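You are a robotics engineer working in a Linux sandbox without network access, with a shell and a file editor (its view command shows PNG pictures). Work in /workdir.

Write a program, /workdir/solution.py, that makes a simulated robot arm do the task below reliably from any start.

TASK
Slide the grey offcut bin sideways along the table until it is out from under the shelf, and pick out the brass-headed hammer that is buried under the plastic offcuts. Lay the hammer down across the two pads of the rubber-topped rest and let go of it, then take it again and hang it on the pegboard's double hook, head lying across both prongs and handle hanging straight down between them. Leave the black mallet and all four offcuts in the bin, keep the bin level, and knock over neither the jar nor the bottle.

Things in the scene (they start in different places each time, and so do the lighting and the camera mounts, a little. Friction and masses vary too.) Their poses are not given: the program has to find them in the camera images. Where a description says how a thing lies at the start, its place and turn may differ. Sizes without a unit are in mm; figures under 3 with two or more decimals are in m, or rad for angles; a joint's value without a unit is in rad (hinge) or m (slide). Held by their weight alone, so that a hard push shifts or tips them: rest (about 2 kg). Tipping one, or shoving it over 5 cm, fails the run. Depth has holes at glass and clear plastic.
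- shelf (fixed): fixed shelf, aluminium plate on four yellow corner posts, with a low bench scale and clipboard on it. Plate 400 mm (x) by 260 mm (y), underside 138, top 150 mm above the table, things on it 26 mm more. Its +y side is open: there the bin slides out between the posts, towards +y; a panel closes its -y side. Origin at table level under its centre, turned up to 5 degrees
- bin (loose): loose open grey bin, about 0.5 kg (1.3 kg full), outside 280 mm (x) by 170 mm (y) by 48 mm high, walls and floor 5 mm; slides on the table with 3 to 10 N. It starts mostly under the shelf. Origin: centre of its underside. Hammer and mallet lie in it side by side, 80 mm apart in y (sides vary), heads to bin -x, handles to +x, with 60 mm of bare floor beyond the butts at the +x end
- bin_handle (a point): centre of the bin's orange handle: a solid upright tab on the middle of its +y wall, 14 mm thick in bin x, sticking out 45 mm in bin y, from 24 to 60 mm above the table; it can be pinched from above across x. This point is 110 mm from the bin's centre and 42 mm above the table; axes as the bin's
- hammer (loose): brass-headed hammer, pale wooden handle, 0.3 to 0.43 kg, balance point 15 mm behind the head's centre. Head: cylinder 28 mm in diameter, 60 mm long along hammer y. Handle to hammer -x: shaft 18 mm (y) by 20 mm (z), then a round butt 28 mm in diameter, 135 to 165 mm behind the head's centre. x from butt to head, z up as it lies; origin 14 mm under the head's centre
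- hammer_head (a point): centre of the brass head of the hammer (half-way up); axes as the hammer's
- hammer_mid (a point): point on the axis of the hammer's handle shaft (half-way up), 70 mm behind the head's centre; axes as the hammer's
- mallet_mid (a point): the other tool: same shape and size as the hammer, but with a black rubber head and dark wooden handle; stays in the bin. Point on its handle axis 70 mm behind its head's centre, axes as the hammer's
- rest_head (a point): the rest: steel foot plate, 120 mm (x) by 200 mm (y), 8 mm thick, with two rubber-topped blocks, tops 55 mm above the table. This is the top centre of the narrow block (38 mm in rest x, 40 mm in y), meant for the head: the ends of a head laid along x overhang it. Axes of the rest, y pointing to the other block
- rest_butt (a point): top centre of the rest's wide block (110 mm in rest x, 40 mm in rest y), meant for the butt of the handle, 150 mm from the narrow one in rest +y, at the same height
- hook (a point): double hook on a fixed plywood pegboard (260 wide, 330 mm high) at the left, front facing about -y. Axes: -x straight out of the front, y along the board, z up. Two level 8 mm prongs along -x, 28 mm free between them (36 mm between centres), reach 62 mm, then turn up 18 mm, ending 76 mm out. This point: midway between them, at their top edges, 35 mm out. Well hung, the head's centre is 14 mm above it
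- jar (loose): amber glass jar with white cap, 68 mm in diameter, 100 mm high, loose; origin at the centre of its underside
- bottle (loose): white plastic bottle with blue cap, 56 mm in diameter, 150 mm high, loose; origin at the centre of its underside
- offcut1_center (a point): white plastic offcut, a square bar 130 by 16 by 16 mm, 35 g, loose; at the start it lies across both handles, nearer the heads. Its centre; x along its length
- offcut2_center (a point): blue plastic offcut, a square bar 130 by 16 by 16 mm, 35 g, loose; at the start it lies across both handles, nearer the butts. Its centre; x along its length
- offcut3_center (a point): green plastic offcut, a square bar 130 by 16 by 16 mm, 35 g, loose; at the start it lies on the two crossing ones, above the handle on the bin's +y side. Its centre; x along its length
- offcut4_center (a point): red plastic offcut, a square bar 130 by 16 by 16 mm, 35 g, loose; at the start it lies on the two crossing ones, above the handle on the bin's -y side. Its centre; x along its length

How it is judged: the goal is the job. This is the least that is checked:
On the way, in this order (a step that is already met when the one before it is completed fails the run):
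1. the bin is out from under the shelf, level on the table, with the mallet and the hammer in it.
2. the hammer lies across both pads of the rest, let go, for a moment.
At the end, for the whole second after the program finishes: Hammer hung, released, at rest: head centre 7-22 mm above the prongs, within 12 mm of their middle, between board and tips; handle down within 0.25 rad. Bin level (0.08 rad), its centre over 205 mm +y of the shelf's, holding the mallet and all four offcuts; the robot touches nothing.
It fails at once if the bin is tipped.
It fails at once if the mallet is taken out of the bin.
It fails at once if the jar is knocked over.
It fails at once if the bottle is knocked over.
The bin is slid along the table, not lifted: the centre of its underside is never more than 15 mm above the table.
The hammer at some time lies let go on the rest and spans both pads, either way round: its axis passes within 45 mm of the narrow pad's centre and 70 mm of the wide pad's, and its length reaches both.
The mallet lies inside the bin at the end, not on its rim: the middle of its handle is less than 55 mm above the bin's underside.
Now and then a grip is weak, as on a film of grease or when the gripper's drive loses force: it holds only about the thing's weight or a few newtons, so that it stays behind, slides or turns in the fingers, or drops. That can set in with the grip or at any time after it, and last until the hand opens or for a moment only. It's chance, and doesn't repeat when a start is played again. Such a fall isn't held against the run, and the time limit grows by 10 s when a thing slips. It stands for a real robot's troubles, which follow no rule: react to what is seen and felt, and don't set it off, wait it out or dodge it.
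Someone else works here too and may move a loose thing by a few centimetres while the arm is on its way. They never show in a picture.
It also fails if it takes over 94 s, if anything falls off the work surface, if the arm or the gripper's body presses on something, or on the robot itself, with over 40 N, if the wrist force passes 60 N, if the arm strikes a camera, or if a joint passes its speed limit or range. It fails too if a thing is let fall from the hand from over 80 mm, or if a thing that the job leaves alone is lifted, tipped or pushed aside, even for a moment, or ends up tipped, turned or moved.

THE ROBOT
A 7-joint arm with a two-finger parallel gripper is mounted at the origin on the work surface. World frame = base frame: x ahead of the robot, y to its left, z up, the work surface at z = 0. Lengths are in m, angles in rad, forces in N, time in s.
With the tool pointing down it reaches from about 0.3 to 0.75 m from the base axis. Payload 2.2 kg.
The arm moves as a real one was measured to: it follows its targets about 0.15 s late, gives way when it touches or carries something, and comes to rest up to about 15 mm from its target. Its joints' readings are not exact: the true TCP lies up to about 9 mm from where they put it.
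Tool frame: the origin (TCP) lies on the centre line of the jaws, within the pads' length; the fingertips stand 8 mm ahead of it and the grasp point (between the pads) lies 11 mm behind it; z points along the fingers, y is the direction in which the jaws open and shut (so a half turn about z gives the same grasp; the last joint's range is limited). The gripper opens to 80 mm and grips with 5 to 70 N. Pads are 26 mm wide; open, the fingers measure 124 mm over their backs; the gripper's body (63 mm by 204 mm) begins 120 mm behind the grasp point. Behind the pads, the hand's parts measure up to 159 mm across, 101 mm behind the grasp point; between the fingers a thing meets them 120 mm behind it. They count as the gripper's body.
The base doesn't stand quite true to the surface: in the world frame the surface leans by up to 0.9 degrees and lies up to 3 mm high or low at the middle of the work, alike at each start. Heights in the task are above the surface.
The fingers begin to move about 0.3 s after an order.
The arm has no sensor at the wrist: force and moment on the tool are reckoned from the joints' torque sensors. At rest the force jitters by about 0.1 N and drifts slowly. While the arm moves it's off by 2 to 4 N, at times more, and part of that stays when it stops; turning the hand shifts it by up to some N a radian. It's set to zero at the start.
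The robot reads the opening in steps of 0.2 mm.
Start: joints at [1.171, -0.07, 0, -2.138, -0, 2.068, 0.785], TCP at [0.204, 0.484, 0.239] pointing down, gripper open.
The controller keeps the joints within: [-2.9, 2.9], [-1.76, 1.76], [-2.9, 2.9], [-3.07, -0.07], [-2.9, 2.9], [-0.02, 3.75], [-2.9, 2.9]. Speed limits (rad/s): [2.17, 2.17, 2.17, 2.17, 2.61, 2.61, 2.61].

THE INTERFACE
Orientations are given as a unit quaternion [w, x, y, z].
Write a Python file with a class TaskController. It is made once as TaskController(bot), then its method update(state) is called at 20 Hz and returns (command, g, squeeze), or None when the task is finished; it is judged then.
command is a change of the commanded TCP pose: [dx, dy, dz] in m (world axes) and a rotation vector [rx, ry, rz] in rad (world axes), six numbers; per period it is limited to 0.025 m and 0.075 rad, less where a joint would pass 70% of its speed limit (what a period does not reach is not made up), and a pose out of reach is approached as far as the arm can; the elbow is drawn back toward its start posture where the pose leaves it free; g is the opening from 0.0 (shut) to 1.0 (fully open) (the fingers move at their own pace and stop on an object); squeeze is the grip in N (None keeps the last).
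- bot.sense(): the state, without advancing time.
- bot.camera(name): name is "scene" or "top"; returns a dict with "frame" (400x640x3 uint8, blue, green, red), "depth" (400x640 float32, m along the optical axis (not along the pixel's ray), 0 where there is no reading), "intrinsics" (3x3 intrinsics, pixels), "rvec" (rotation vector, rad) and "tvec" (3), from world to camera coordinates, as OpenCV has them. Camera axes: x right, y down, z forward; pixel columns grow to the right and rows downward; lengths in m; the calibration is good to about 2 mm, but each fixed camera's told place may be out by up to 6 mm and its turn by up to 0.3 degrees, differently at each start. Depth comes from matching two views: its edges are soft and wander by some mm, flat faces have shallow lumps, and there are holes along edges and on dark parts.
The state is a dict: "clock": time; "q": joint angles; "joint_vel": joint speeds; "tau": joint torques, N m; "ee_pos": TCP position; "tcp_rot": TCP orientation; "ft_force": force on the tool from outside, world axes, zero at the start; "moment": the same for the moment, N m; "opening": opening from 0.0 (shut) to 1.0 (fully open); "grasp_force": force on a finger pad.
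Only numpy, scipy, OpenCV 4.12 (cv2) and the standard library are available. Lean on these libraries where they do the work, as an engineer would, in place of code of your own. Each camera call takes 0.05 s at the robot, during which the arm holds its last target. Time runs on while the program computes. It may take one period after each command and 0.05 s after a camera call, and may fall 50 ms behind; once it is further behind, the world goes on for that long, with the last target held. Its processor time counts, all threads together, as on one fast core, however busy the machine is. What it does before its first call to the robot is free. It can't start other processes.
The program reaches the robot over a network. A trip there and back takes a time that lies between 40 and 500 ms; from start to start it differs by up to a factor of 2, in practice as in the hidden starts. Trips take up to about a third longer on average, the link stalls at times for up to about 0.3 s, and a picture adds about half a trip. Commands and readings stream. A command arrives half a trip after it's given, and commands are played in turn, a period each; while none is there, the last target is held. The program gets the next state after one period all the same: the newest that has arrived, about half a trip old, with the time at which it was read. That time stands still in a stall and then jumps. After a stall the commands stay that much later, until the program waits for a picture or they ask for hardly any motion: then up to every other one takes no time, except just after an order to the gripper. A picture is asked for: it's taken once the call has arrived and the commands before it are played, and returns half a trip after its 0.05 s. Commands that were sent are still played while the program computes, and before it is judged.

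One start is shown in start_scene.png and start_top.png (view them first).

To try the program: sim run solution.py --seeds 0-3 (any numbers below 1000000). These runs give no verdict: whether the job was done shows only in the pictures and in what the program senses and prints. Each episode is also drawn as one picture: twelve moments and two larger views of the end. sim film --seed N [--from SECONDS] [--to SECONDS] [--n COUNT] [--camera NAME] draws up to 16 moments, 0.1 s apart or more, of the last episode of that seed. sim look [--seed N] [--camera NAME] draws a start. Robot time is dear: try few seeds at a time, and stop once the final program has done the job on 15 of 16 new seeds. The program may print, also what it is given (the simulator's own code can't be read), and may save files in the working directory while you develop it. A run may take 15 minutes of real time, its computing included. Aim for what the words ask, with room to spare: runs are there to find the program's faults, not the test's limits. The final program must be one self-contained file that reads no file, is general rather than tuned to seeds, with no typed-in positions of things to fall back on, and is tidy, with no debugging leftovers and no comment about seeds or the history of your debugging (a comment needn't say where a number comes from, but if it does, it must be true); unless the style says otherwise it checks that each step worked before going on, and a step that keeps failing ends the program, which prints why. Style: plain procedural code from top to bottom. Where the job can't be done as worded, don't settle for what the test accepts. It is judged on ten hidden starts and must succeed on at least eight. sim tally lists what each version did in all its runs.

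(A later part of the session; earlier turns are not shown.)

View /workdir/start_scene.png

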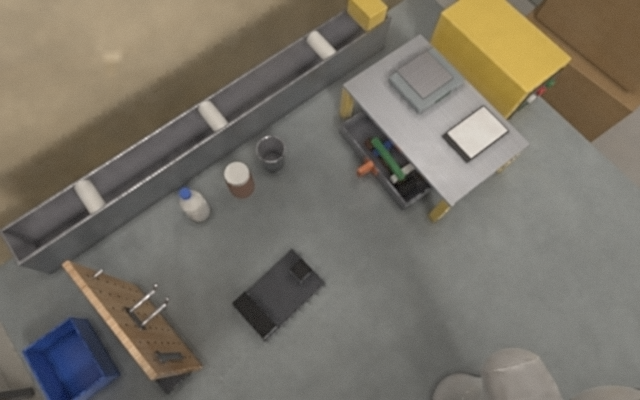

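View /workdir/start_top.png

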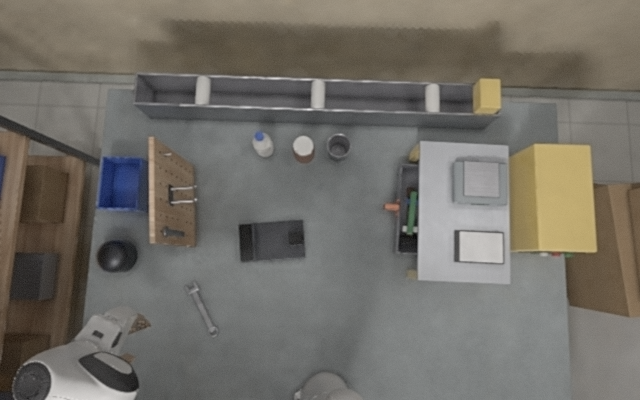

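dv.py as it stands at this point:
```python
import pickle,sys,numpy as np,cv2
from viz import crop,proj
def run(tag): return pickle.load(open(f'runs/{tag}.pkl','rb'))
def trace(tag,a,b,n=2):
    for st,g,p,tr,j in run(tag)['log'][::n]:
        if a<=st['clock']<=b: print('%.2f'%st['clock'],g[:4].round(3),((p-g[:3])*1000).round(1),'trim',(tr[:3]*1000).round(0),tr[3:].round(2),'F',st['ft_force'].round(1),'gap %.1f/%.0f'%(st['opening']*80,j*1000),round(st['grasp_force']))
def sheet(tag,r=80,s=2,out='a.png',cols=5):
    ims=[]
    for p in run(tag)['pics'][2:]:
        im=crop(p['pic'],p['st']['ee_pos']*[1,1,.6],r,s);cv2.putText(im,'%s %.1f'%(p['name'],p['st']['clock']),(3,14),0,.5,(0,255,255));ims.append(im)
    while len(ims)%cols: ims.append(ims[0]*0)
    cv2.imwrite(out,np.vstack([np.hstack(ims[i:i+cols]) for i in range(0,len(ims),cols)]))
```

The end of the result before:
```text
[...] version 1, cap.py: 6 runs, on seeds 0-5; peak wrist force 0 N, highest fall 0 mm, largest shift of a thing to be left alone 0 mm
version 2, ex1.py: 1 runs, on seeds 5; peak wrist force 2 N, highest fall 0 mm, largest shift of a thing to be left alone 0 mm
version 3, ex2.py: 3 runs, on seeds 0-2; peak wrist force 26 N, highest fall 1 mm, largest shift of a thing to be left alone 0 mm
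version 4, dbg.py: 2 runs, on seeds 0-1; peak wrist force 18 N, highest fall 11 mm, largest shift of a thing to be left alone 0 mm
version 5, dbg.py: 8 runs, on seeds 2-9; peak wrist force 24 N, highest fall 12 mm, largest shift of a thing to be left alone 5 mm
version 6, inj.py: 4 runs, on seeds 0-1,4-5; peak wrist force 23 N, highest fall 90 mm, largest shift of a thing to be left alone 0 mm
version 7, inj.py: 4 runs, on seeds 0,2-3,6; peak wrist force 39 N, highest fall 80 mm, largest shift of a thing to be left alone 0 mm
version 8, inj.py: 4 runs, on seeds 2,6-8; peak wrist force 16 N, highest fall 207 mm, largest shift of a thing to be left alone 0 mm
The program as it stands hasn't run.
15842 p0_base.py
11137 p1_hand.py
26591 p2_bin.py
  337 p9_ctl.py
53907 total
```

```bash
cd /workdir && python -c "
from dv import *
trace('3287',8,32,3)
" | cut -c1-150; ls runs; ls *.png | head -50; sim --help
```

View /workdir/start_top.png

```text
8.05 [0.573 0.041 0.042 1.534] [ 12.4 -37.9  -2.1] trim [-3.  1.  1.] [ 0.01  0.   -0.01] F [ 1.4 -3.9  3.1] gap 11.7/0 60
8.20 [0.568 0.063 0.042 1.534] [ 11.7 -37.1  -2.2] trim [-4.  1.  1.] [ 0.01  0.   -0.01] F [ 0.2 -4.3  2.7] gap 11.7/0 60
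8.35 [0.565 0.077 0.042 1.534] [  8.9 -28.5  -2.2] trim [-4.  1.  1.] [ 0.01  0.   -0.01] F [ 2.5 -3.4  3.7] gap 11.7/0 60
8.50 [0.565 0.078 0.042 1.534] [ 3.6 -9.8 -2.3] trim [-5.  1.  1.] [ 0.01  0.   -0.01] F [-0.3 -2.5  3.5] gap 11.7/0 60
8.65 [0.565 0.078 0.042 1.534] [ 0.3  0.7 -2.3] trim [-5.  1.  1.] [ 0.01  0.   -0.01] F [ 0.  -1.6  2.4] gap 11.7/0 60
8.80 [0.565 0.078 0.042 1.534] [ 0.1  1.  -2.3] trim [-5.  1.  1.] [ 0.01  0.   -0.01] F [ 0.8 -0.2  1.7] gap 11.7/40 60
9.18 [0.565 0.078 0.042 1.534] [ 0.1  1.  -2.2] trim [-5.  1.  1.] [ 0.01  0.   -0.01] F [0.6 0.1 2.2] gap 13.1/40 12
9.33 [0.565 0.078 0.052 1.534] [ -3.7   0.1 -15. ] trim [-4.  1.  2.] [ 0.01 -0.   -0.01] F [-0.8 -0.3 -1. ] gap 25.8/40 0
9.48 [0.564 0.074 0.081 1.486] [ -3.9   4.3 -44.3] trim [-3.  1.  2.] [ 0.   -0.   -0.01] F [-0.9  0.3 -0.7] gap 38.6/40 0
9.63 [0.561 0.059 0.09  1.324] [  0.3  18.9 -39.5] trim [-3.  1.  2.] [ 0.   -0.   -0.01] F [-0.7 -0.  -1.4] gap 40.0/40 0
9.78 [0.559 0.041 0.09  1.13 ] [ 5.4 31.4 -8.5] trim [-2.  2.  4.] [ 0.   -0.   -0.01] F [-0.9  2.1 -0.9] gap 40.0/40 0
9.93 [0.556 0.024 0.09  0.936] [ 9.7 32.8  6.1] trim [-3.  2.  3.] [ 0.   -0.   -0.01] F [0.9 1.1 1.4] gap 40.0/40 0
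10.08 [0.553 0.006 0.09  0.742] [ 5.8 30.   2.2] trim [-4.  2.  2.] [ 0.   -0.   -0.01] F [-1.3  0.8 -0.6] gap 40.0/40 0
10.23 [ 0.55  -0.012  0.09   0.547] [ 5.3 29.9 -1.9] trim [-4.  2.  2.] [ 0.   -0.   -0.01] F [ 0.7  1.3 -0.9] gap 40.0/40 0
10.38 [ 0.547 -0.03   0.09   0.353] [ 5.3 29.9 -2.1] trim [-4.  2.  3.] [ 0.   -0.   -0.01] F [-1.4 -0.   0.4] gap 40.0/40 0
10.53 [ 0.545 -0.048  0.09   0.159] [ 4.9 29.3 -0.8] trim [-4.  2.  3.] [ 0.   -0.   -0.01] F [ 0.  -0.1 -0.1] gap 40.0/40 0
10.68 [ 0.542 -0.065  0.09  -0.027] [ 3.7 28.1  0. ] trim [-4.  2.  3.] [ 0.   -0.   -0.01] F [ 0.2 -1.1  1. ] gap 40.0/40 0
10.83 [ 0.541 -0.074  0.09  -0.121] [-0.5 18.4 -0.9] trim [-3.  2.  3.] [ 0.   -0.   -0.01] F [0.5 0.1 0.8] gap 40.0/40 0
10.98 [ 0.541 -0.074  0.087 -0.126] [-5.8  3.2  0.5] trim [-2.  2.  4.] [ 0.   -0.   -0.01] F [-0.2 -2.1 -0.5] gap 40.0/40 0
11.13 [ 0.541 -0.074  0.072 -0.126] [-6.6 -1.7 14.9] trim [-0.  2.  4.] [ 0.   -0.   -0.02] F [-0.2 -2.3  0. ] gap 40.0/40 0
11.28 [ 0.541 -0.074  0.059 -0.126] [-2.1  1.  29.2] trim [1. 2. 4.] [ 0.   -0.01 -0.02] F [ 0.4 -2.6  0.7] gap 40.0/40 0
11.37 [ 0.541 -0.074  0.055 -0.126] [-1.2  2.5 28.1] trim [1. 1. 4.] [ 0.   -0.01 -0.01] F [ 0.6 -2.9  1.3] gap 40.0/40 0
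11.37 [ 0.541 -0.074  0.055 -0.126] [-1.2  2.5 28.1] trim [1. 1. 4.] [ 0.   -0.01 -0.01] F [ 0.6 -2.9  1.3] gap 40.0/0 0
11.73 [ 0.541 -0.074  0.055 -0.126] [-0.9  1.   2.3] trim [1. 1. 4.] [ 0.   -0.01 -0.01] F [ 0.1 -2.6  0.9] gap 40.0/0 0
11.88 [ 0.541 -0.074  0.055 -0.126] [-0.2  0.9  2.6] trim [1. 1. 4.] [ 0.   -0.01 -0.01] F [-0.3 -1.7  0.4] gap 40.0/0 0
12.03 [ 0.541 -0.074  0.055 -0.126] [-0.2  0.8  2.6] trim [1. 1. 4.] [ 0.   -0.01 -0.01] F [ 0.  -2.1  0.1] gap 40.0/0 0
12.18 [ 0.541 -0.074  0.055 -0.126] [-0.2  1.   2.5] trim [1. 1. 4.] [ 0.   -0.01 -0.01] F [ 0.5 -2.5  0.1] gap 31.6/0 0
12.33 [ 0.541 -0.074  0.055 -0.126] [-0.2  1.   2.3] trim [1. 1. 4.] [ 0.   -0.01 -0.01] F [ 0.9 -2.2  0.1] gap 16.9/0 0
12.48 [ 0.541 -0.074  0.058 -0.126] [-0.1  0.9 -0.2] trim [1. 1. 4.] [ 0.   -0.01 -0.01] F [-0.2 -2.2  1. ] gap 13.7/0 25
12.63 [ 0.542 -0.074  0.077 -0.108] [ -1.4   0.4 -19.3] trim [1. 1. 4.] [ 0.   -0.   -0.01] F [-0.  -1.8  1.1] gap 13.3/0 25
12.78 [ 0.552 -0.071  0.09   0.017] [-11.2  -2.5 -32.8] trim [1. 1. 4.] [ 0.   -0.   -0.01] F [ 0.3 -1.2  1.7] gap 13.3/0 25
12.93 [ 0.567 -0.066  0.09   0.212] [-26.7  -7.1 -32.6] trim [-1.  0.  6.] [ 0.   -0.   -0.01] F [ 0.3 -1.4 -0. ] gap 13.3/0 25
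13.08 [ 0.583 -0.062  0.09   0.407] [-39.  -11.6 -24.2] trim [-1.  0. 13.] [ 0.   -0.   -0.01] F [-1.5 -1.7 -2. ] gap 13.3/0 25
13.23 [ 0.599 -0.057  0.09   0.602] [-44.8 -12.6  -1.8] trim [-1.  0. 15.] [ 0.   -0.   -0.01] F [-0.8 -1.2 -0.1] gap 13.3/0 25
13.38 [ 0.614 -0.052  0.09   0.797] [-51.2 -12.1   8.3] trim [-1. -0. 13.] [ 0.   -0.   -0.01] F [-1.5 -1.8 -0.2] gap 13.3/0 25
13.53 [ 0.63  -0.048  0.09   0.992] [-54.6 -12.1  13.2] trim [-0. -1. 11.] [ 0.   -0.   -0.01] F [-0.4 -1.8 -0.2] gap 13.3/0 25
13.68 [ 0.645 -0.043  0.09   1.187] [-54.3 -11.7  16.8] trim [ 0. -2.  7.] [ 0.   -0.   -0.01] F [-0.7 -1.4 -0.7] gap 13.3/0 25
13.83 [ 0.661 -0.039  0.09   1.382] [-54.4 -10.7  15.4] trim [ 0. -3.  3.] [ 0. -0. -0.] F [-0.6 -0.6  0.5] gap 13.3/0 25
13.98 [ 0.672 -0.035  0.09   1.525] [-50.3  -9.3  11.8] trim [ 1. -4.  0.] [ 0. -0. -0.] F [ 0.4  0.1 -0.1] gap 13.3/0 25
14.13 [ 0.675 -0.035  0.089  1.556] [-37.   -6.    9.2] trim [ 2. -5. -2.] [ 0. -0.  0.] F [-1.2 -2.  -0.7] gap 13.3/0 25
14.28 [ 0.675 -0.035  0.078  1.556] [-21.7  -3.4  16.1] trim [ 5. -5. -3.] [ 0.   -0.    0.02] F [-0.7  0.4  0.7] gap 13.3/0 25
14.43 [ 0.675 -0.035  0.06   1.556] [-8.4 -3.  30. ] trim [ 8. -4. -3.] [0.   0.   0.04] F [ 0.2 -0.  -0.3] gap 13.3/0 25
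14.58 [ 0.675 -0.035  0.044  1.556] [-1.  -4.1 41.8] trim [ 9. -4. -3.] [0.   0.   0.05] F [-1.2 -0.5 -1.1] gap 13.3/0 25
14.73 [ 0.675 -0.035  0.038  1.556] [ 1.4 -4.6 41.8] trim [ 9. -3. -3.] [0.   0.   0.05] F [-0.7 -0.2  1.2] gap 13.3/0 25
14.88 [ 0.675 -0.035  0.038  1.556] [ 0.7 -3.2 24.8] trim [ 9. -2. -3.] [-0.    0.    0.05] F [-0.4 -0.6  0.2] gap 13.3/25 25
15.03 [ 0.675 -0.035  0.038  1.556] [ 2.  -1.8  4.5] trim [ 9. -2. -3.] [-0.    0.    0.05] F [-0.8  0.3 -0.2] gap 13.3/25 25
15.18 [ 0.675 -0.035  0.038  1.556] [ 1.5 -0.4 -5.8] trim [ 9. -2. -3.] [-0.    0.    0.05] F [-2.5 -0.4 -0.5] gap 13.5/25 24
15.33 [ 0.675 -0.035  0.038  1.556] [ 3.4  0.7 -4.5] trim [ 9. -2. -3.] [-0.    0.    0.05] F [-2.8 -0.5  1.3] gap 13.5/25 24
15.48 [ 0.675 -0.035  0.038  1.556] [ 4.2  1.  -3.9] trim [ 9. -2. -3.] [-0.    0.    0.05] F [-4.1 -0.7  1.9] gap 17.5/25 2
15.63 [ 0.674 -0.035  0.059  1.554] [  4.6   0.9 -24.3] trim [ 7. -3. -2.] [-0.    0.    0.04] F [-4.2 -0.5  1.6] gap 24.6/40 2
15.78 [ 0.667 -0.032  0.086  1.473] [ 11.6  -1.4 -51.4] trim [ 7. -3. -2.] [-0.    0.    0.04] F [-3.9  0.   2. ] gap 25.0/40 2
15.93 [ 0.652 -0.027  0.089  1.29 ] [ 27.4  -6.3 -54.7] trim [ 7. -3. -2.] [-0.    0.    0.03] F [-4.1  0.3  2.5] gap 25.0/40 2
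16.08 [ 0.635 -0.022  0.089  1.095] [ 45.1 -11.9 -48.4] trim [ 9. -4.  8.] [-0.01  0.    0.03] F [-1.9 -0.1 -1.5] gap 25.0/40 0
16.23 [ 0.618 -0.017  0.089  0.9  ] [ 64.2 -17.1 -19.8] trim [ 9. -5. 15.] [-0.01  0.    0.03] F [-0.4 -0.3  0.3] gap 33.4/40 0
16.38 [ 0.601 -0.012  0.089  0.705] [ 74.7 -17.    0.2] trim [ 8. -6. 15.] [-0.01  0.    0.03] F [1.  0.8 2. ] gap 39.8/40 0
16.53 [ 0.584 -0.007  0.089  0.51 ] [ 71.9 -16.9   1.9] trim [ 8. -7. 15.] [-0.01  0.    0.03] F [-0.2  0.1 -0.5] gap 40.0/40 0
16.68 [ 0.567 -0.001  0.089  0.315] [ 71.9 -18.5   8.3] trim [ 7. -8. 14.] [-0.01  0.    0.03] F [ 1.3  0.2 -0.9] gap 40.0/40 0
16.83 [0.551 0.004 0.089 0.125] [ 70.  -19.8  12.7] trim [ 7. -8. 11.] [-0.01  0.    0.03] F [ 0.3 -0.3  0.4] gap 40.0/40 0
16.98 [0.542 0.007 0.089 0.024] [ 59.9 -18.9  11.4] trim [ 7. -8.  9.] [-0.01  0.    0.03] F [ 1.1 -1.3  0. ] gap 40.0/40 0
17.13 [0.542 0.007 0.085 0.016] [ 42.9 -15.2  12.9] trim [ 6. -8.  6.] [-0.01  0.    0.02] F [-0.5 -1.  -0.2] gap 40.0/40 0
17.28 [0.542 0.007 0.071 0.016] [ 25.6 -10.6  25. ] trim [-0. -5.  6.] [-0.01 -0.   -0.01] F [ 0.4 -2.8  0.4] gap 40.0/40 0
17.43 [0.542 0.007 0.057 0.016] [12.8 -7.  37.1] trim [-4. -3.  6.] [-0.01 -0.   -0.03] F [-0.1 -1.5  0.3] gap 40.0/40 0
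17.58 [0.542 0.007 0.054 0.016] [ 8.6 -6.8 37.4] trim [-7. -1.  6.] [-0.01 -0.   -0.04] F [ 0.9 -0.7  1.1] gap 40.0/40 0
17.73 [0.542 0.007 0.054 0.016] [ 1.7 -6.4 27.3] trim [-7. -1.  6.] [-0.01 -0.   -0.04] F [-0.7 -1.7  0.8] gap 40.0/0 0
17.88 [0.542 0.007 0.054 0.016] [-5.7 -4.6 11.8] trim [-7. -1.  6.] [-0.01 -0.   -0.04] F [-0.8 -1.7 -0.1] gap 40.0/0 0
18.03 [0.542 0.007 0.054 0.016] [-7.  -3.   4.5] trim [-7. -1.  6.] [-0.01 -0.   -0.04] F [-0.7 -2.   1. ] gap 40.0/0 0
18.18 [0.542 0.007 0.054 0.016] [-6.  -2.5  4.7] trim [-7. -1.  6.] [-0.01 -0.   -0.04] F [-0.7 -2.4  0.9] gap 40.0/0 0
18.33 [0.542 0.007 0.054 0.016] [-5.9 -2.4  4.7] trim [-7. -1.  6.] [-0.01 -0.   -0.04] F [-0.9 -2.3  0.9] gap 31.6/0 0
18.48 [0.542 0.007 0.054 0.016] [-5.9 -1.9  4.7] trim [-7. -1.  6.] [-0.01 -0.   -0.04] F [-1.  -2.4  0.8] gap 16.9/0 1
18.63 [0.542 0.007 0.056 0.016] [-5.9 -1.5  2.2] trim [-6. -1.  6.] [-0.01 -0.   -0.04] F [-1.2 -2.6  0.9] gap 13.1/0 25
18.78 [0.543 0.006 0.075 0.034] [ -7.2  -0.8 -16.8] trim [-4. -1.  5.] [-0.   -0.   -0.03] F [-0.9 -2.6  0.9] gap 13.1/0 25
18.93 [0.552 0.003 0.089 0.159] [-16.3   2.6 -30.3] trim [-3. -1.  5.] [-0.   -0.   -0.03] F [-1.  -2.6  1.6] gap 13.1/0 25
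19.08 [ 0.566 -0.002  0.089  0.354] [-30.6   7.9 -30.3] trim [-4.  0.  6.] [-0.   -0.   -0.03] F [-0.7 -3.  -0.3] gap 13.1/0 25
19.23 [ 0.581 -0.007  0.089  0.549] [-41.5  13.3 -22.6] trim [-4.  1. 13.] [-0.   -0.   -0.02] F [-1.  -0.7 -0.8] gap 13.1/0 25
19.38 [ 0.595 -0.013  0.089  0.744] [-45.8  17.3  -0.7] trim [-4.  1. 14.] [-0.   -0.   -0.02] F [-1.2 -1.6 -0.5] gap 13.1/0 25
19.53 [ 0.609 -0.018  0.089  0.939] [-51.   16.6   9.3] trim [-4.  1. 13.] [-0.   -0.   -0.02] F [-0.8 -1.5 -0.9] gap 13.1/0 25
19.68 [ 0.624 -0.023  0.089  1.134] [-53.7  16.9  13.3] trim [-3.  2. 10.] [-0.   -0.   -0.02] F [-0.8 -0.5  0.5] gap 13.1/0 25
19.83 [ 0.638 -0.028  0.089  1.329] [-53.3  18.2  16.3] trim [-3.  2.  6.] [-0.   -0.   -0.02] F [ 0.3  0.1 -0.1] gap 13.1/0 25
19.98 [ 0.65  -0.033  0.089  1.498] [-51.7  18.2  14.8] trim [-3.  2.  2.] [-0.   -0.   -0.02] F [-1.  -0.6  0.8] gap 13.1/0 25
20.13 [ 0.655 -0.034  0.089  1.556] [-41.7  16.7  11.1] trim [-3.  2. -1.] [-0.   -0.   -0.02] F [-1.1  0.2  1.5] gap 13.1/0 25
20.28 [ 0.655 -0.034  0.082  1.556] [-27.2  13.1  14.4] trim [-1.  0. -2.] [-0.01 -0.    0.  ] F [ 0.6  0.5 -0.8] gap 13.1/0 25
20.43 [ 0.655 -0.034  0.065  1.556] [-14.    8.7  27. ] trim [ 4. -3. -2.] [-0.01 -0.    0.03] F [-0.6  0.3  0.4] gap 13.1/0 25
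20.58 [ 0.655 -0.034  0.047  1.556] [-6.2  6.  39.4] trim [ 6. -4. -2.] [-0.01  0.    0.05] F [-0.5  0.3  0.4] gap 13.1/0 25
20.73 [ 0.655 -0.034  0.039  1.556] [-3.1  5.2 43.6] trim [ 7. -5. -2.] [-0.01  0.    0.05] F [-1.3 -0.9  1.8] gap 13.1/0 25
20.88 [ 0.655 -0.034  0.038  1.556] [-3.1  4.  31.1] trim [ 8. -6. -3.] [-0.01  0.    0.05] F [0.2 0.1 1. ] gap 13.1/25 25
21.03 [ 0.655 -0.034  0.038  1.556] [-1.2  2.9 11. ] trim [ 8. -6. -3.] [-0.01  0.    0.05] F [-2.5 -0.   1.8] gap 13.1/25 25
21.18 [ 0.655 -0.034  0.038  1.556] [2.1 2.6 1.2] trim [ 8. -6. -3.] [-0.01  0.    0.05] F [-1.4 -0.6  5.7] gap 13.1/25 25
21.33 [ 0.655 -0.034  0.038  1.556] [5.1 1.  1.7] trim [ 8. -6. -3.] [-0.01  0.    0.05] F [-1.8 -0.2  4.8] gap 13.1/25 25
21.48 [ 0.655 -0.034  0.038  1.556] [5.6 0.6 2.1] trim [ 8. -6. -3.] [-0.01  0.    0.05] F [-1.2  0.3  2.8] gap 14.1/25 13
21.63 [ 0.655 -0.034  0.048  1.556] [  4.4   0.2 -11. ] trim [ 7. -6. -3.] [-0.02  0.    0.05] F [-0.4  0.7 -0.2] gap 23.9/40 0
21.78 [ 0.638 -0.034  0.074  1.541] [ 20.5  -0.7 -37.9] trim [ 6. -6. -3.] [-0.02  0.    0.04] F [ 0.1  0.7 -0.2] gap 25.0/40 0
21.93 [ 0.6   -0.033  0.08   1.507] [ 58.8  -2.1 -44. ] trim [ 6. -6. -2.] [-0.02  0.    0.04] F [0.6 1.  0.1] gap 25.0/40 0
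22.08 [ 0.579 -0.032  0.08   1.489] [ 79.7  -2.8 -43. ] trim [ 7. -6.  2.] [-0.02  0.    0.03] F [ 0.4  0.9 -1.6] gap 25.0/40 0
22.23 [ 0.579 -0.032  0.076  1.489] [ 80.1  -4.8 -23. ] trim [ 7. -6.  9.] [-0.02  0.    0.02] F [1.7 0.7 0.3] gap 29.0/40 0
22.38 [ 0.579 -0.032  0.062  1.489] [54.1 -5.5 10.9] trim [-7. -4. 13.] [-0.02  0.    0.01] F [0.6 0.6 1.3] gap 39.2/40 0
22.53 [ 0.579 -0.032  0.045  1.489] [17.8 -4.5 33.8] trim [-15.  -3.  13.] [-0.02 -0.    0.  ] F [-3.4  0.9 -0.8] gap 40.0/40 0
22.68 [ 0.579 -0.032  0.038  1.489] [ 7.9 -4.3 46.5] trim [-17.  -2.  13.] [-0.02 -0.   -0.  ] F [0.4 1.6 0.2] gap 40.0/40 0
22.83 [ 0.579 -0.032  0.038  1.489] [-0.3 -3.4 39.3] trim [-17.  -2.  13.] [-0.02 -0.   -0.  ] F [ 1.4 -0.1  1.5] gap 40.0/0 0
22.98 [ 0.579 -0.032  0.038  1.489] [-14.   -1.9  20.9] trim [-17.  -2.  13.] [-0.02 -0.   -0.  ] F [-1.6  0.3  0.4] gap 40.0/0 0
23.13 [ 0.579 -0.032  0.038  1.489] [-15.2  -1.4  15.2] trim [-17.  -2.  13.] [-0.02 -0.   -0.  ] F [-2.7  0.3  7.4] gap 40.0/0 3
23.28 [ 0.579 -0.032  0.038  1.489] [-14.9  -1.3  15.7] trim [-17.  -2.  13.] [-0.02 -0.   -0.  ] F [-1.7  0.1  5.1] gap 40.0/0 3
23.43 [ 0.579 -0.032  0.038  1.489] [-13.9  -1.4  16. ] trim [-17.  -2.  13.] [-0.02 -0.   -0.  ] F [-0.1  0.4  3.9] gap 36.0/0 2
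23.58 [ 0.579 -0.032  0.038  1.489] [-12.4  -1.6  16.4] trim [-17.  -2.  13.] [-0.02 -0.   -0.  ] F [-1.6  0.3  3. ] gap 21.9/0 2
23.73 [ 0.579 -0.032  0.038  1.489] [-15.   -1.3  14.6] trim [-17.  -2.  13.] [-0.02 -0.   -0.  ] F [ 1.1  0.2 -0.3] gap 7.0/0 0
23.88 [ 0.579 -0.032  0.038  1.489] [-17.   -0.9  13.2] trim [-17.  -2.  13.] [-0.02 -0.   -0.  ] F [ 0.5  0.3 -0.7] gap 0.4/0 0
24.03 [ 0.579 -0.032  0.038  1.489] [-17.   -1.   13.2] trim [-17.  -2.  13.] [-0.02 -0.   -0.  ] F [-0.   0.1 -0.9] gap 0.4/12 0
24.18 [ 0.579 -0.032  0.038  1.489] [-17.   -1.   13.2] trim [-17.  -2.  13.] [-0.02 -0.   -0.  ] F [ 0.3  0.2 -0.9] gap 0.4/12 0
24.33 [ 0.579 -0.032  0.038  1.489] [-17.   -0.9  13.2] trim [-17.  -2.  13.] [-0.02 -0.   -0.  ] F [-0.1  0.3 -1. ] gap 0.4/12 0
24.48 [ 0.579 -0.032  0.038  1.489] [-17.   -0.9  13.2] trim [-17.  -2.  13.] [-0.02 -0.   -0.  ] F [ 0.1  0.1 -1.2] gap 1.2/12 0
24.63 [ 0.579 -0.032  0.049  1.489] [-17.   -1.    2.7] trim [-14.  -2.  10.] [-0.02 -0.   -0.  ] F [-0.3  0.5 -0.9] gap 11.1/12 0
24.78 [ 0.579 -0.032  0.091  1.489] [-17.   -0.9 -39.3] trim [-10.  -1.  10.] [-0.02 -0.   -0.  ] F [-0.3  0.3 -0.7] gap 12.3/12 0
24.93 [ 0.578 -0.03   0.137  1.468] [-16.5  -3.3 -86.1] trim [-8. -1. 10.] [-0.02 -0.   -0.  ] F [ 0.4  0.3 -0.6] gap 12.3/12 0
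25.08 [ 0.575 -0.015  0.155  1.339] [ -7.  -18.2 -90.9] trim [-6. -1. 10.] [-0.01 -0.   -0.  ] F [-1.4  0.5 -2.7] gap 12.3/12 0
25.23 [0.572 0.004 0.155 1.171] [  8.5 -37.9 -39. ] trim [-6. -4. 13.] [-0.01 -0.   -0.  ] F [1.  0.2 0.4] gap 12.3/12 0
25.38 [0.568 0.023 0.155 1.003] [  7.6 -48.9   8.7] trim [-6. -4. 14.] [-0.01 -0.   -0.  ] F [-0.3 -2.1  2.8] gap 12.3/12 0
25.53 [0.564 0.042 0.155 0.835] [  5.4 -46.5  16.3] trim [-5. -4. 10.] [-0.01 -0.   -0.  ] F [-0.5 -0.3  1. ] gap 12.3/12 0
25.68 [0.56  0.061 0.155 0.666] [  6.8 -47.5  13.8] trim [-4. -4.  7.] [-0.01 -0.   -0.  ] F [1.1 0.1 1.2] gap 12.3/12 0
25.83 [0.557 0.08  0.155 0.498] [  8.1 -49.   12.1] trim [-4. -4.  5.] [-0.01 -0.   -0.01] F [-0.2 -1.2  0.1] gap 12.3/12 0
25.98 [0.553 0.098 0.155 0.33 ] [  7.6 -48.6   9.3] trim [-3. -4.  2.] [-0.01 -0.   -0.01] F [-0.7 -1.6  0.1] gap 12.3/12 0
26.13 [0.549 0.117 0.155 0.162] [  7.5 -48.    7.1] trim [-3. -3.  1.] [-0.02 -0.   -0.01] F [-0.5 -1.3 -0.6] gap 12.3/12 0
26.28 [0.546 0.133 0.155 0.02 ] [  7.5 -44.9   4.5] trim [-3. -3. -0.] [-0.02 -0.   -0.01] F [-0.7 -1.2  0.7] gap 12.3/12 0
26.43 [ 0.545  0.137  0.155 -0.015] [  3.9 -29.4   0.6] trim [-2. -3. -1.] [-0.02 -0.   -0.01] F [ 1.2 -0.9  1. ] gap 12.3/12 0
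26.58 [ 0.545  0.136  0.154 -0.002] [-7.3 -0.5 -3.3] trim [-1. -2. -0.] [-0.01 -0.   -0.02] F [ 0.2 -1.6 -0.3] gap 12.3/40 0
27.08 [0.542 0.123 0.149 0.114] [-2.7  9.9  3.3] trim [ 1. -2.  1.] [-0.01 -0.   -0.02] F [-0.5 -1.7  0.3] gap 12.3/40 0
27.23 [0.537 0.103 0.14  0.298] [ 2.9 28.8 12.8] trim [ 2. -2.  1.] [-0.01 -0.   -0.02] F [-0.  -0.7  0.3] gap 12.3/40 0
27.38 [0.533 0.083 0.131 0.483] [ 8.4 34.  17.7] trim [ 2. -2.  0.] [-0.01 -0.   -0.02] F [-0.1 -0.3  1.2] gap 18.5/40 0
27.53 [0.528 0.063 0.122 0.667] [11.7 29.3 14.4] trim [ 1. -2.  0.] [-0.01 -0.   -0.01] F [-0.6 -2.2 -0. ] gap 33.0/40 0
27.68 [0.524 0.044 0.113 0.849] [12.8 28.9 10.4] trim [ 0. -2.  0.] [-0.01 -0.   -0.01] F [-0.4 -0.5  0.9] gap 39.8/40 0
27.83 [0.519 0.024 0.104 1.028] [12.5 30.   9.2] trim [-1. -2.  1.] [-0.01 -0.   -0.01] F [0.7 0.  0.4] gap 40.0/40 0
27.98 [0.515 0.005 0.095 1.204] [10.9 29.1 10.3] trim [-2. -2.  2.] [-0.01 -0.   -0.01] F [ 1.  -0.4 -0.3] gap 40.0/40 0
28.13 [ 0.511 -0.013  0.087  1.374] [ 8.9 27.6 11.4] trim [-3. -2.  2.] [-0.01 -0.   -0.01] F [-0.9  0.7  0.4] gap 40.0/40 0
28.28 [ 0.508 -0.026  0.081  1.496] [ 6.2 21.9  9.6] trim [-3. -2.  2.] [-0.01 -0.   -0.01] F [0.2 0.8 0.2] gap 40.0/40 0
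28.43 [ 0.507 -0.029  0.079  1.516] [1.2 6.6 5. ] trim [-3. -2.  2.] [-0.01 -0.   -0.01] F [-1.1 -1.2 -0.1] gap 40.0/40 0
28.58 [ 0.507 -0.029  0.068  1.516] [-1.7 -3.4 12.3] trim [-3. -1.  2.] [-0.01 -0.   -0.  ] F [-0.5  0.1 -0.7] gap 40.0/40 0
28.73 [ 0.507 -0.029  0.05   1.516] [-2.3 -3.  28.5] trim [-2. -0.  2.] [-0.01 -0.01  0.  ] F [-0.6  1.2  0.3] gap 40.0/40 0
28.88 [ 0.507 -0.029  0.04   1.516] [-4.5 -1.4 28.9] trim [-1.  0.  2.] [-0.01 -0.01  0.  ] F [-0.7  0.7  2. ] gap 40.0/40 0
29.03 [ 0.507 -0.029  0.039  1.516] [-5.4 -0.6 11.7] trim [-0.  0.  2.] [-0.01 -0.01  0.  ] F [ 0.9  0.4 -0.7] gap 40.0/0 0
29.18 [ 0.507 -0.029  0.039  1.516] [-4.6 -0.5 -0. ] trim [-0.  0.  2.] [-0.01 -0.01  0.  ] F [0.2 0.5 0.9] gap 40.0/0 1
29.33 [ 0.507 -0.029  0.039  1.516] [-2.2 -0.6  0.5] trim [-0.  0.  2.] [-0.01 -0.01  0.  ] F [-0.5 -0.   1.1] gap 40.0/0 0
29.48 [ 0.507 -0.029  0.039  1.516] [-1.5 -0.6  0.9] trim [-0.  0.  2.] [-0.01 -0.01  0.  ] F [-0.4  0.1  0.2] gap 33.8/0 0
29.63 [ 0.507 -0.029  0.039  1.516] [-1.5 -0.6  0.9] trim [-0.  0.  2.] [-0.01 -0.01  0.  ] F [-0.5  0.2  0. ] gap 19.5/0 0
29.78 [ 0.507 -0.029  0.039  1.516] [-1.5 -0.6  0.9] trim [-0.  0.  2.] [-0.01 -0.01  0.  ] F [-0.7 -0.   0. ] gap 13.5/0 25
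29.93 [ 0.507 -0.029  0.054  1.516] [ -1.5  -0.6 -14.1] trim [0. 0. 1.] [-0.01 -0.01  0.  ] F [-0.8  0.1 -0.1] gap 13.5/0 25
30.08 [ 0.52  -0.029  0.076  1.52 ] [-14.2  -0.2 -36.3] trim [1. 1. 1.] [-0.   -0.    0.01] F [-0.8  0.1 -0.8] gap 13.5/0 25
30.23 [ 0.553 -0.03   0.08   1.528] [-42.7   0.6 -28.8] trim [-0.  1.  2.] [-0.   -0.    0.01] F [-2.4  1.5 -2.7] gap 13.5/0 25
30.38 [ 0.591 -0.031  0.08   1.538] [-59.9   1.1  -0.5] trim [-0.  1.  3.] [-0.   -0.    0.01] F [-0.2  0.1  0.2] gap 13.5/0 25
30.53 [ 0.628 -0.032  0.08   1.548] [-69.7   2.   14.2] trim [-0.  1.  2.] [-0.    0.    0.01] F [-1.9  1.5 -0.5] gap 13.5/0 25
30.68 [ 0.657 -0.033  0.08   1.555] [-62.6   2.3  12.2] trim [-0.  1.  0.] [-0.    0.01  0.01] F [-1.5  1.6  0. ] gap 13.5/0 25
30.83 [ 0.663 -0.033  0.079  1.557] [-31.6   1.4   6.6] trim [-0.  1. -1.] [0.   0.01 0.01] F [ 1.2 -0.7 -0.3] gap 13.5/0 25
30.98 [ 0.663 -0.033  0.068  1.557] [-7.   0.6 10.5] trim [ 0.  1. -1.] [0.   0.01 0.01] F [-0.1  0.2  0.8] gap 13.5/0 25
31.13 [ 0.663 -0.033  0.05   1.557] [ 2.2  0.1 23.3] trim [ 0.  0. -1.] [0.   0.01 0.01] F [1.  0.  0.5] gap 13.5/0 25
31.28 [ 0.663 -0.033  0.039  1.557] [-1.2  0.4 23.6] trim [ 0.  0. -1.] [0.   0.01 0.01] F [-0.2  0.4  2.1] gap 13.5/0 25
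31.43 [ 0.663 -0.033  0.038  1.557] [-5.4  0.6  6.8] trim [ 1.  0. -1.] [0.   0.01 0.01] F [ 0.1  0.2 -0.7] gap 13.5/0 25
31.58 [ 0.663 -0.033  0.038  1.557] [-4.8  0.3 -4.1] trim [ 1.  0. -1.] [0.   0.01 0.01] F [-1.2  0.  -1. ] gap 13.5/25 25
31.73 [ 0.663 -0.033  0.038  1.557] [-1.6 -0.1 -2.7] trim [ 1.  0. -1.] [0.   0.01 0.01] F [-0.7  0.4  0.1] gap 13.5/25 25
31.88 [ 0.663 -0.033  0.038  1.557] [-0.3 -0.1 -1.6] trim [ 1.  0. -1.] [0.   0.01 0.01] F [-1.2  0.8 -0.4] gap 15.7/25 2
1355.pkl
3287.pkl
5146.pkl
5383.pkl
5398.pkl
7713.pkl
8601.pkl
8702.pkl
8736.pkl
8880.pkl
a.png
all_scene.png
all_top.png
b.png
d.png
start_scene.png
start_top.png
usage: sim [-h] {run,look,film,tally} ...

positional arguments:
  {run,look,film,tally}

options:
  -h, --help            show this help message and exit
```

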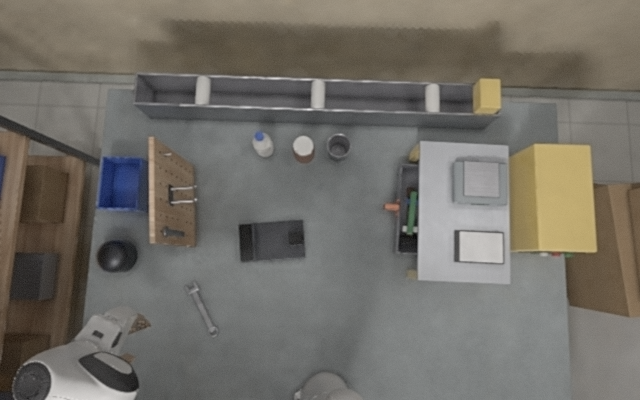

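```bash
cd /workdir && cat > t14.py <<'E'
from dv import *
ims=[]
for tag in sys.argv[1:]:
    r=run(tag);tops=[p for p in r['pics'] if p['name']=='top']
    row=[crop(p['pic'],np.array([0.70,0.03,0.03]),70,3) for p in (tops[0],tops[2],tops[-1])]
    row.append(cv2.absdiff(row[0],row[-1])*2)
    ims.append(np.hstack(row))
cv2.imwrite('a.png',np.vstack(ims))
E
python t14.py 7713 3287 5398
cat > t15.py <<'E'
from dv import *
LAGS=np.arange(4,14)
for tag in '3287 5398 7713 8736 5146'.split():
    L=run(tag)['log'];tr=[L[0][1][:3]]*16;m=np.zeros(len(LAGS));out=[];pc=-1
    for st,g,p,t,j in L:
        tr=[g[:3]]+tr[:-1];T=np.array(tr)
        if st['clock']>pc:
            due=(T[LAGS-1]+T[LAGS]+T[LAGS+1])/3
            m=.8*m+((due-p)**2).sum(1)
        pc=st['clock'];out.append(LAGS[m.argmin()])
    print(tag,''.join('%x'%x for x in out[::4]))
E
python t15.py
```

View /workdir/a.png

```text
3287 4565555556666666554455566656666666655555555666555555666666659aaaaaaaaa99999abbcccccddbcccc69aabbbbccaa9999ccccccddddddd458777788777555544456666666566655555777766666666566555566655555555554455555665555568888776667abbcccccc445555666644466544444566666666666678777666677777766555556555444555555555555555566666664778766666555544456555554666676668456654444444666666666666667877766667777777777776555566666555555544444447776666665555555555555
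5398 4566665666666666554466667786777777776666666666665555777777666666666655567777887887777756667777776655677777777777666666667887777777776766666666677666666665555555556766666667aaaa998888888999996667777877944676544444666666666666588787666777777777777655555555567777877777766555555555666655555555577777774778876666666655666667555556776679bdd4776565555666666666666688887666666666666666665555556655666665555444468766666665555555555555
7713 45655555555555555456666679666666776666666666655554456666666556555555555555555765666555555567777777777777465666666655557766666666665555555555776666666665555555566655555555544555566666666688777655555666544555666744566555555556666666666666776666666776666666655555555555555555544444448877777777777777
8736 456555555555555455566666686666666766666666666666554467777765566666655556666666666666666655555666555567666666666565555555556766666666665555555566655555555444455556666666787777666666666664666676674456544444456555666666666877766666666777778875544555555555555544444466555555555544444444444
5146 4566555555555555455566667795666666776666666666666555567777765566666655555666666666777777787788777777778988888999996556665555577666666666656655556666555555554444555566666666787877665555555555555554445545555555444444799aaaaaa9aaba999999999999989988544444666446addd5644444465555555666667777666666665555555655555455555555555555444744457766666555544444444444
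```

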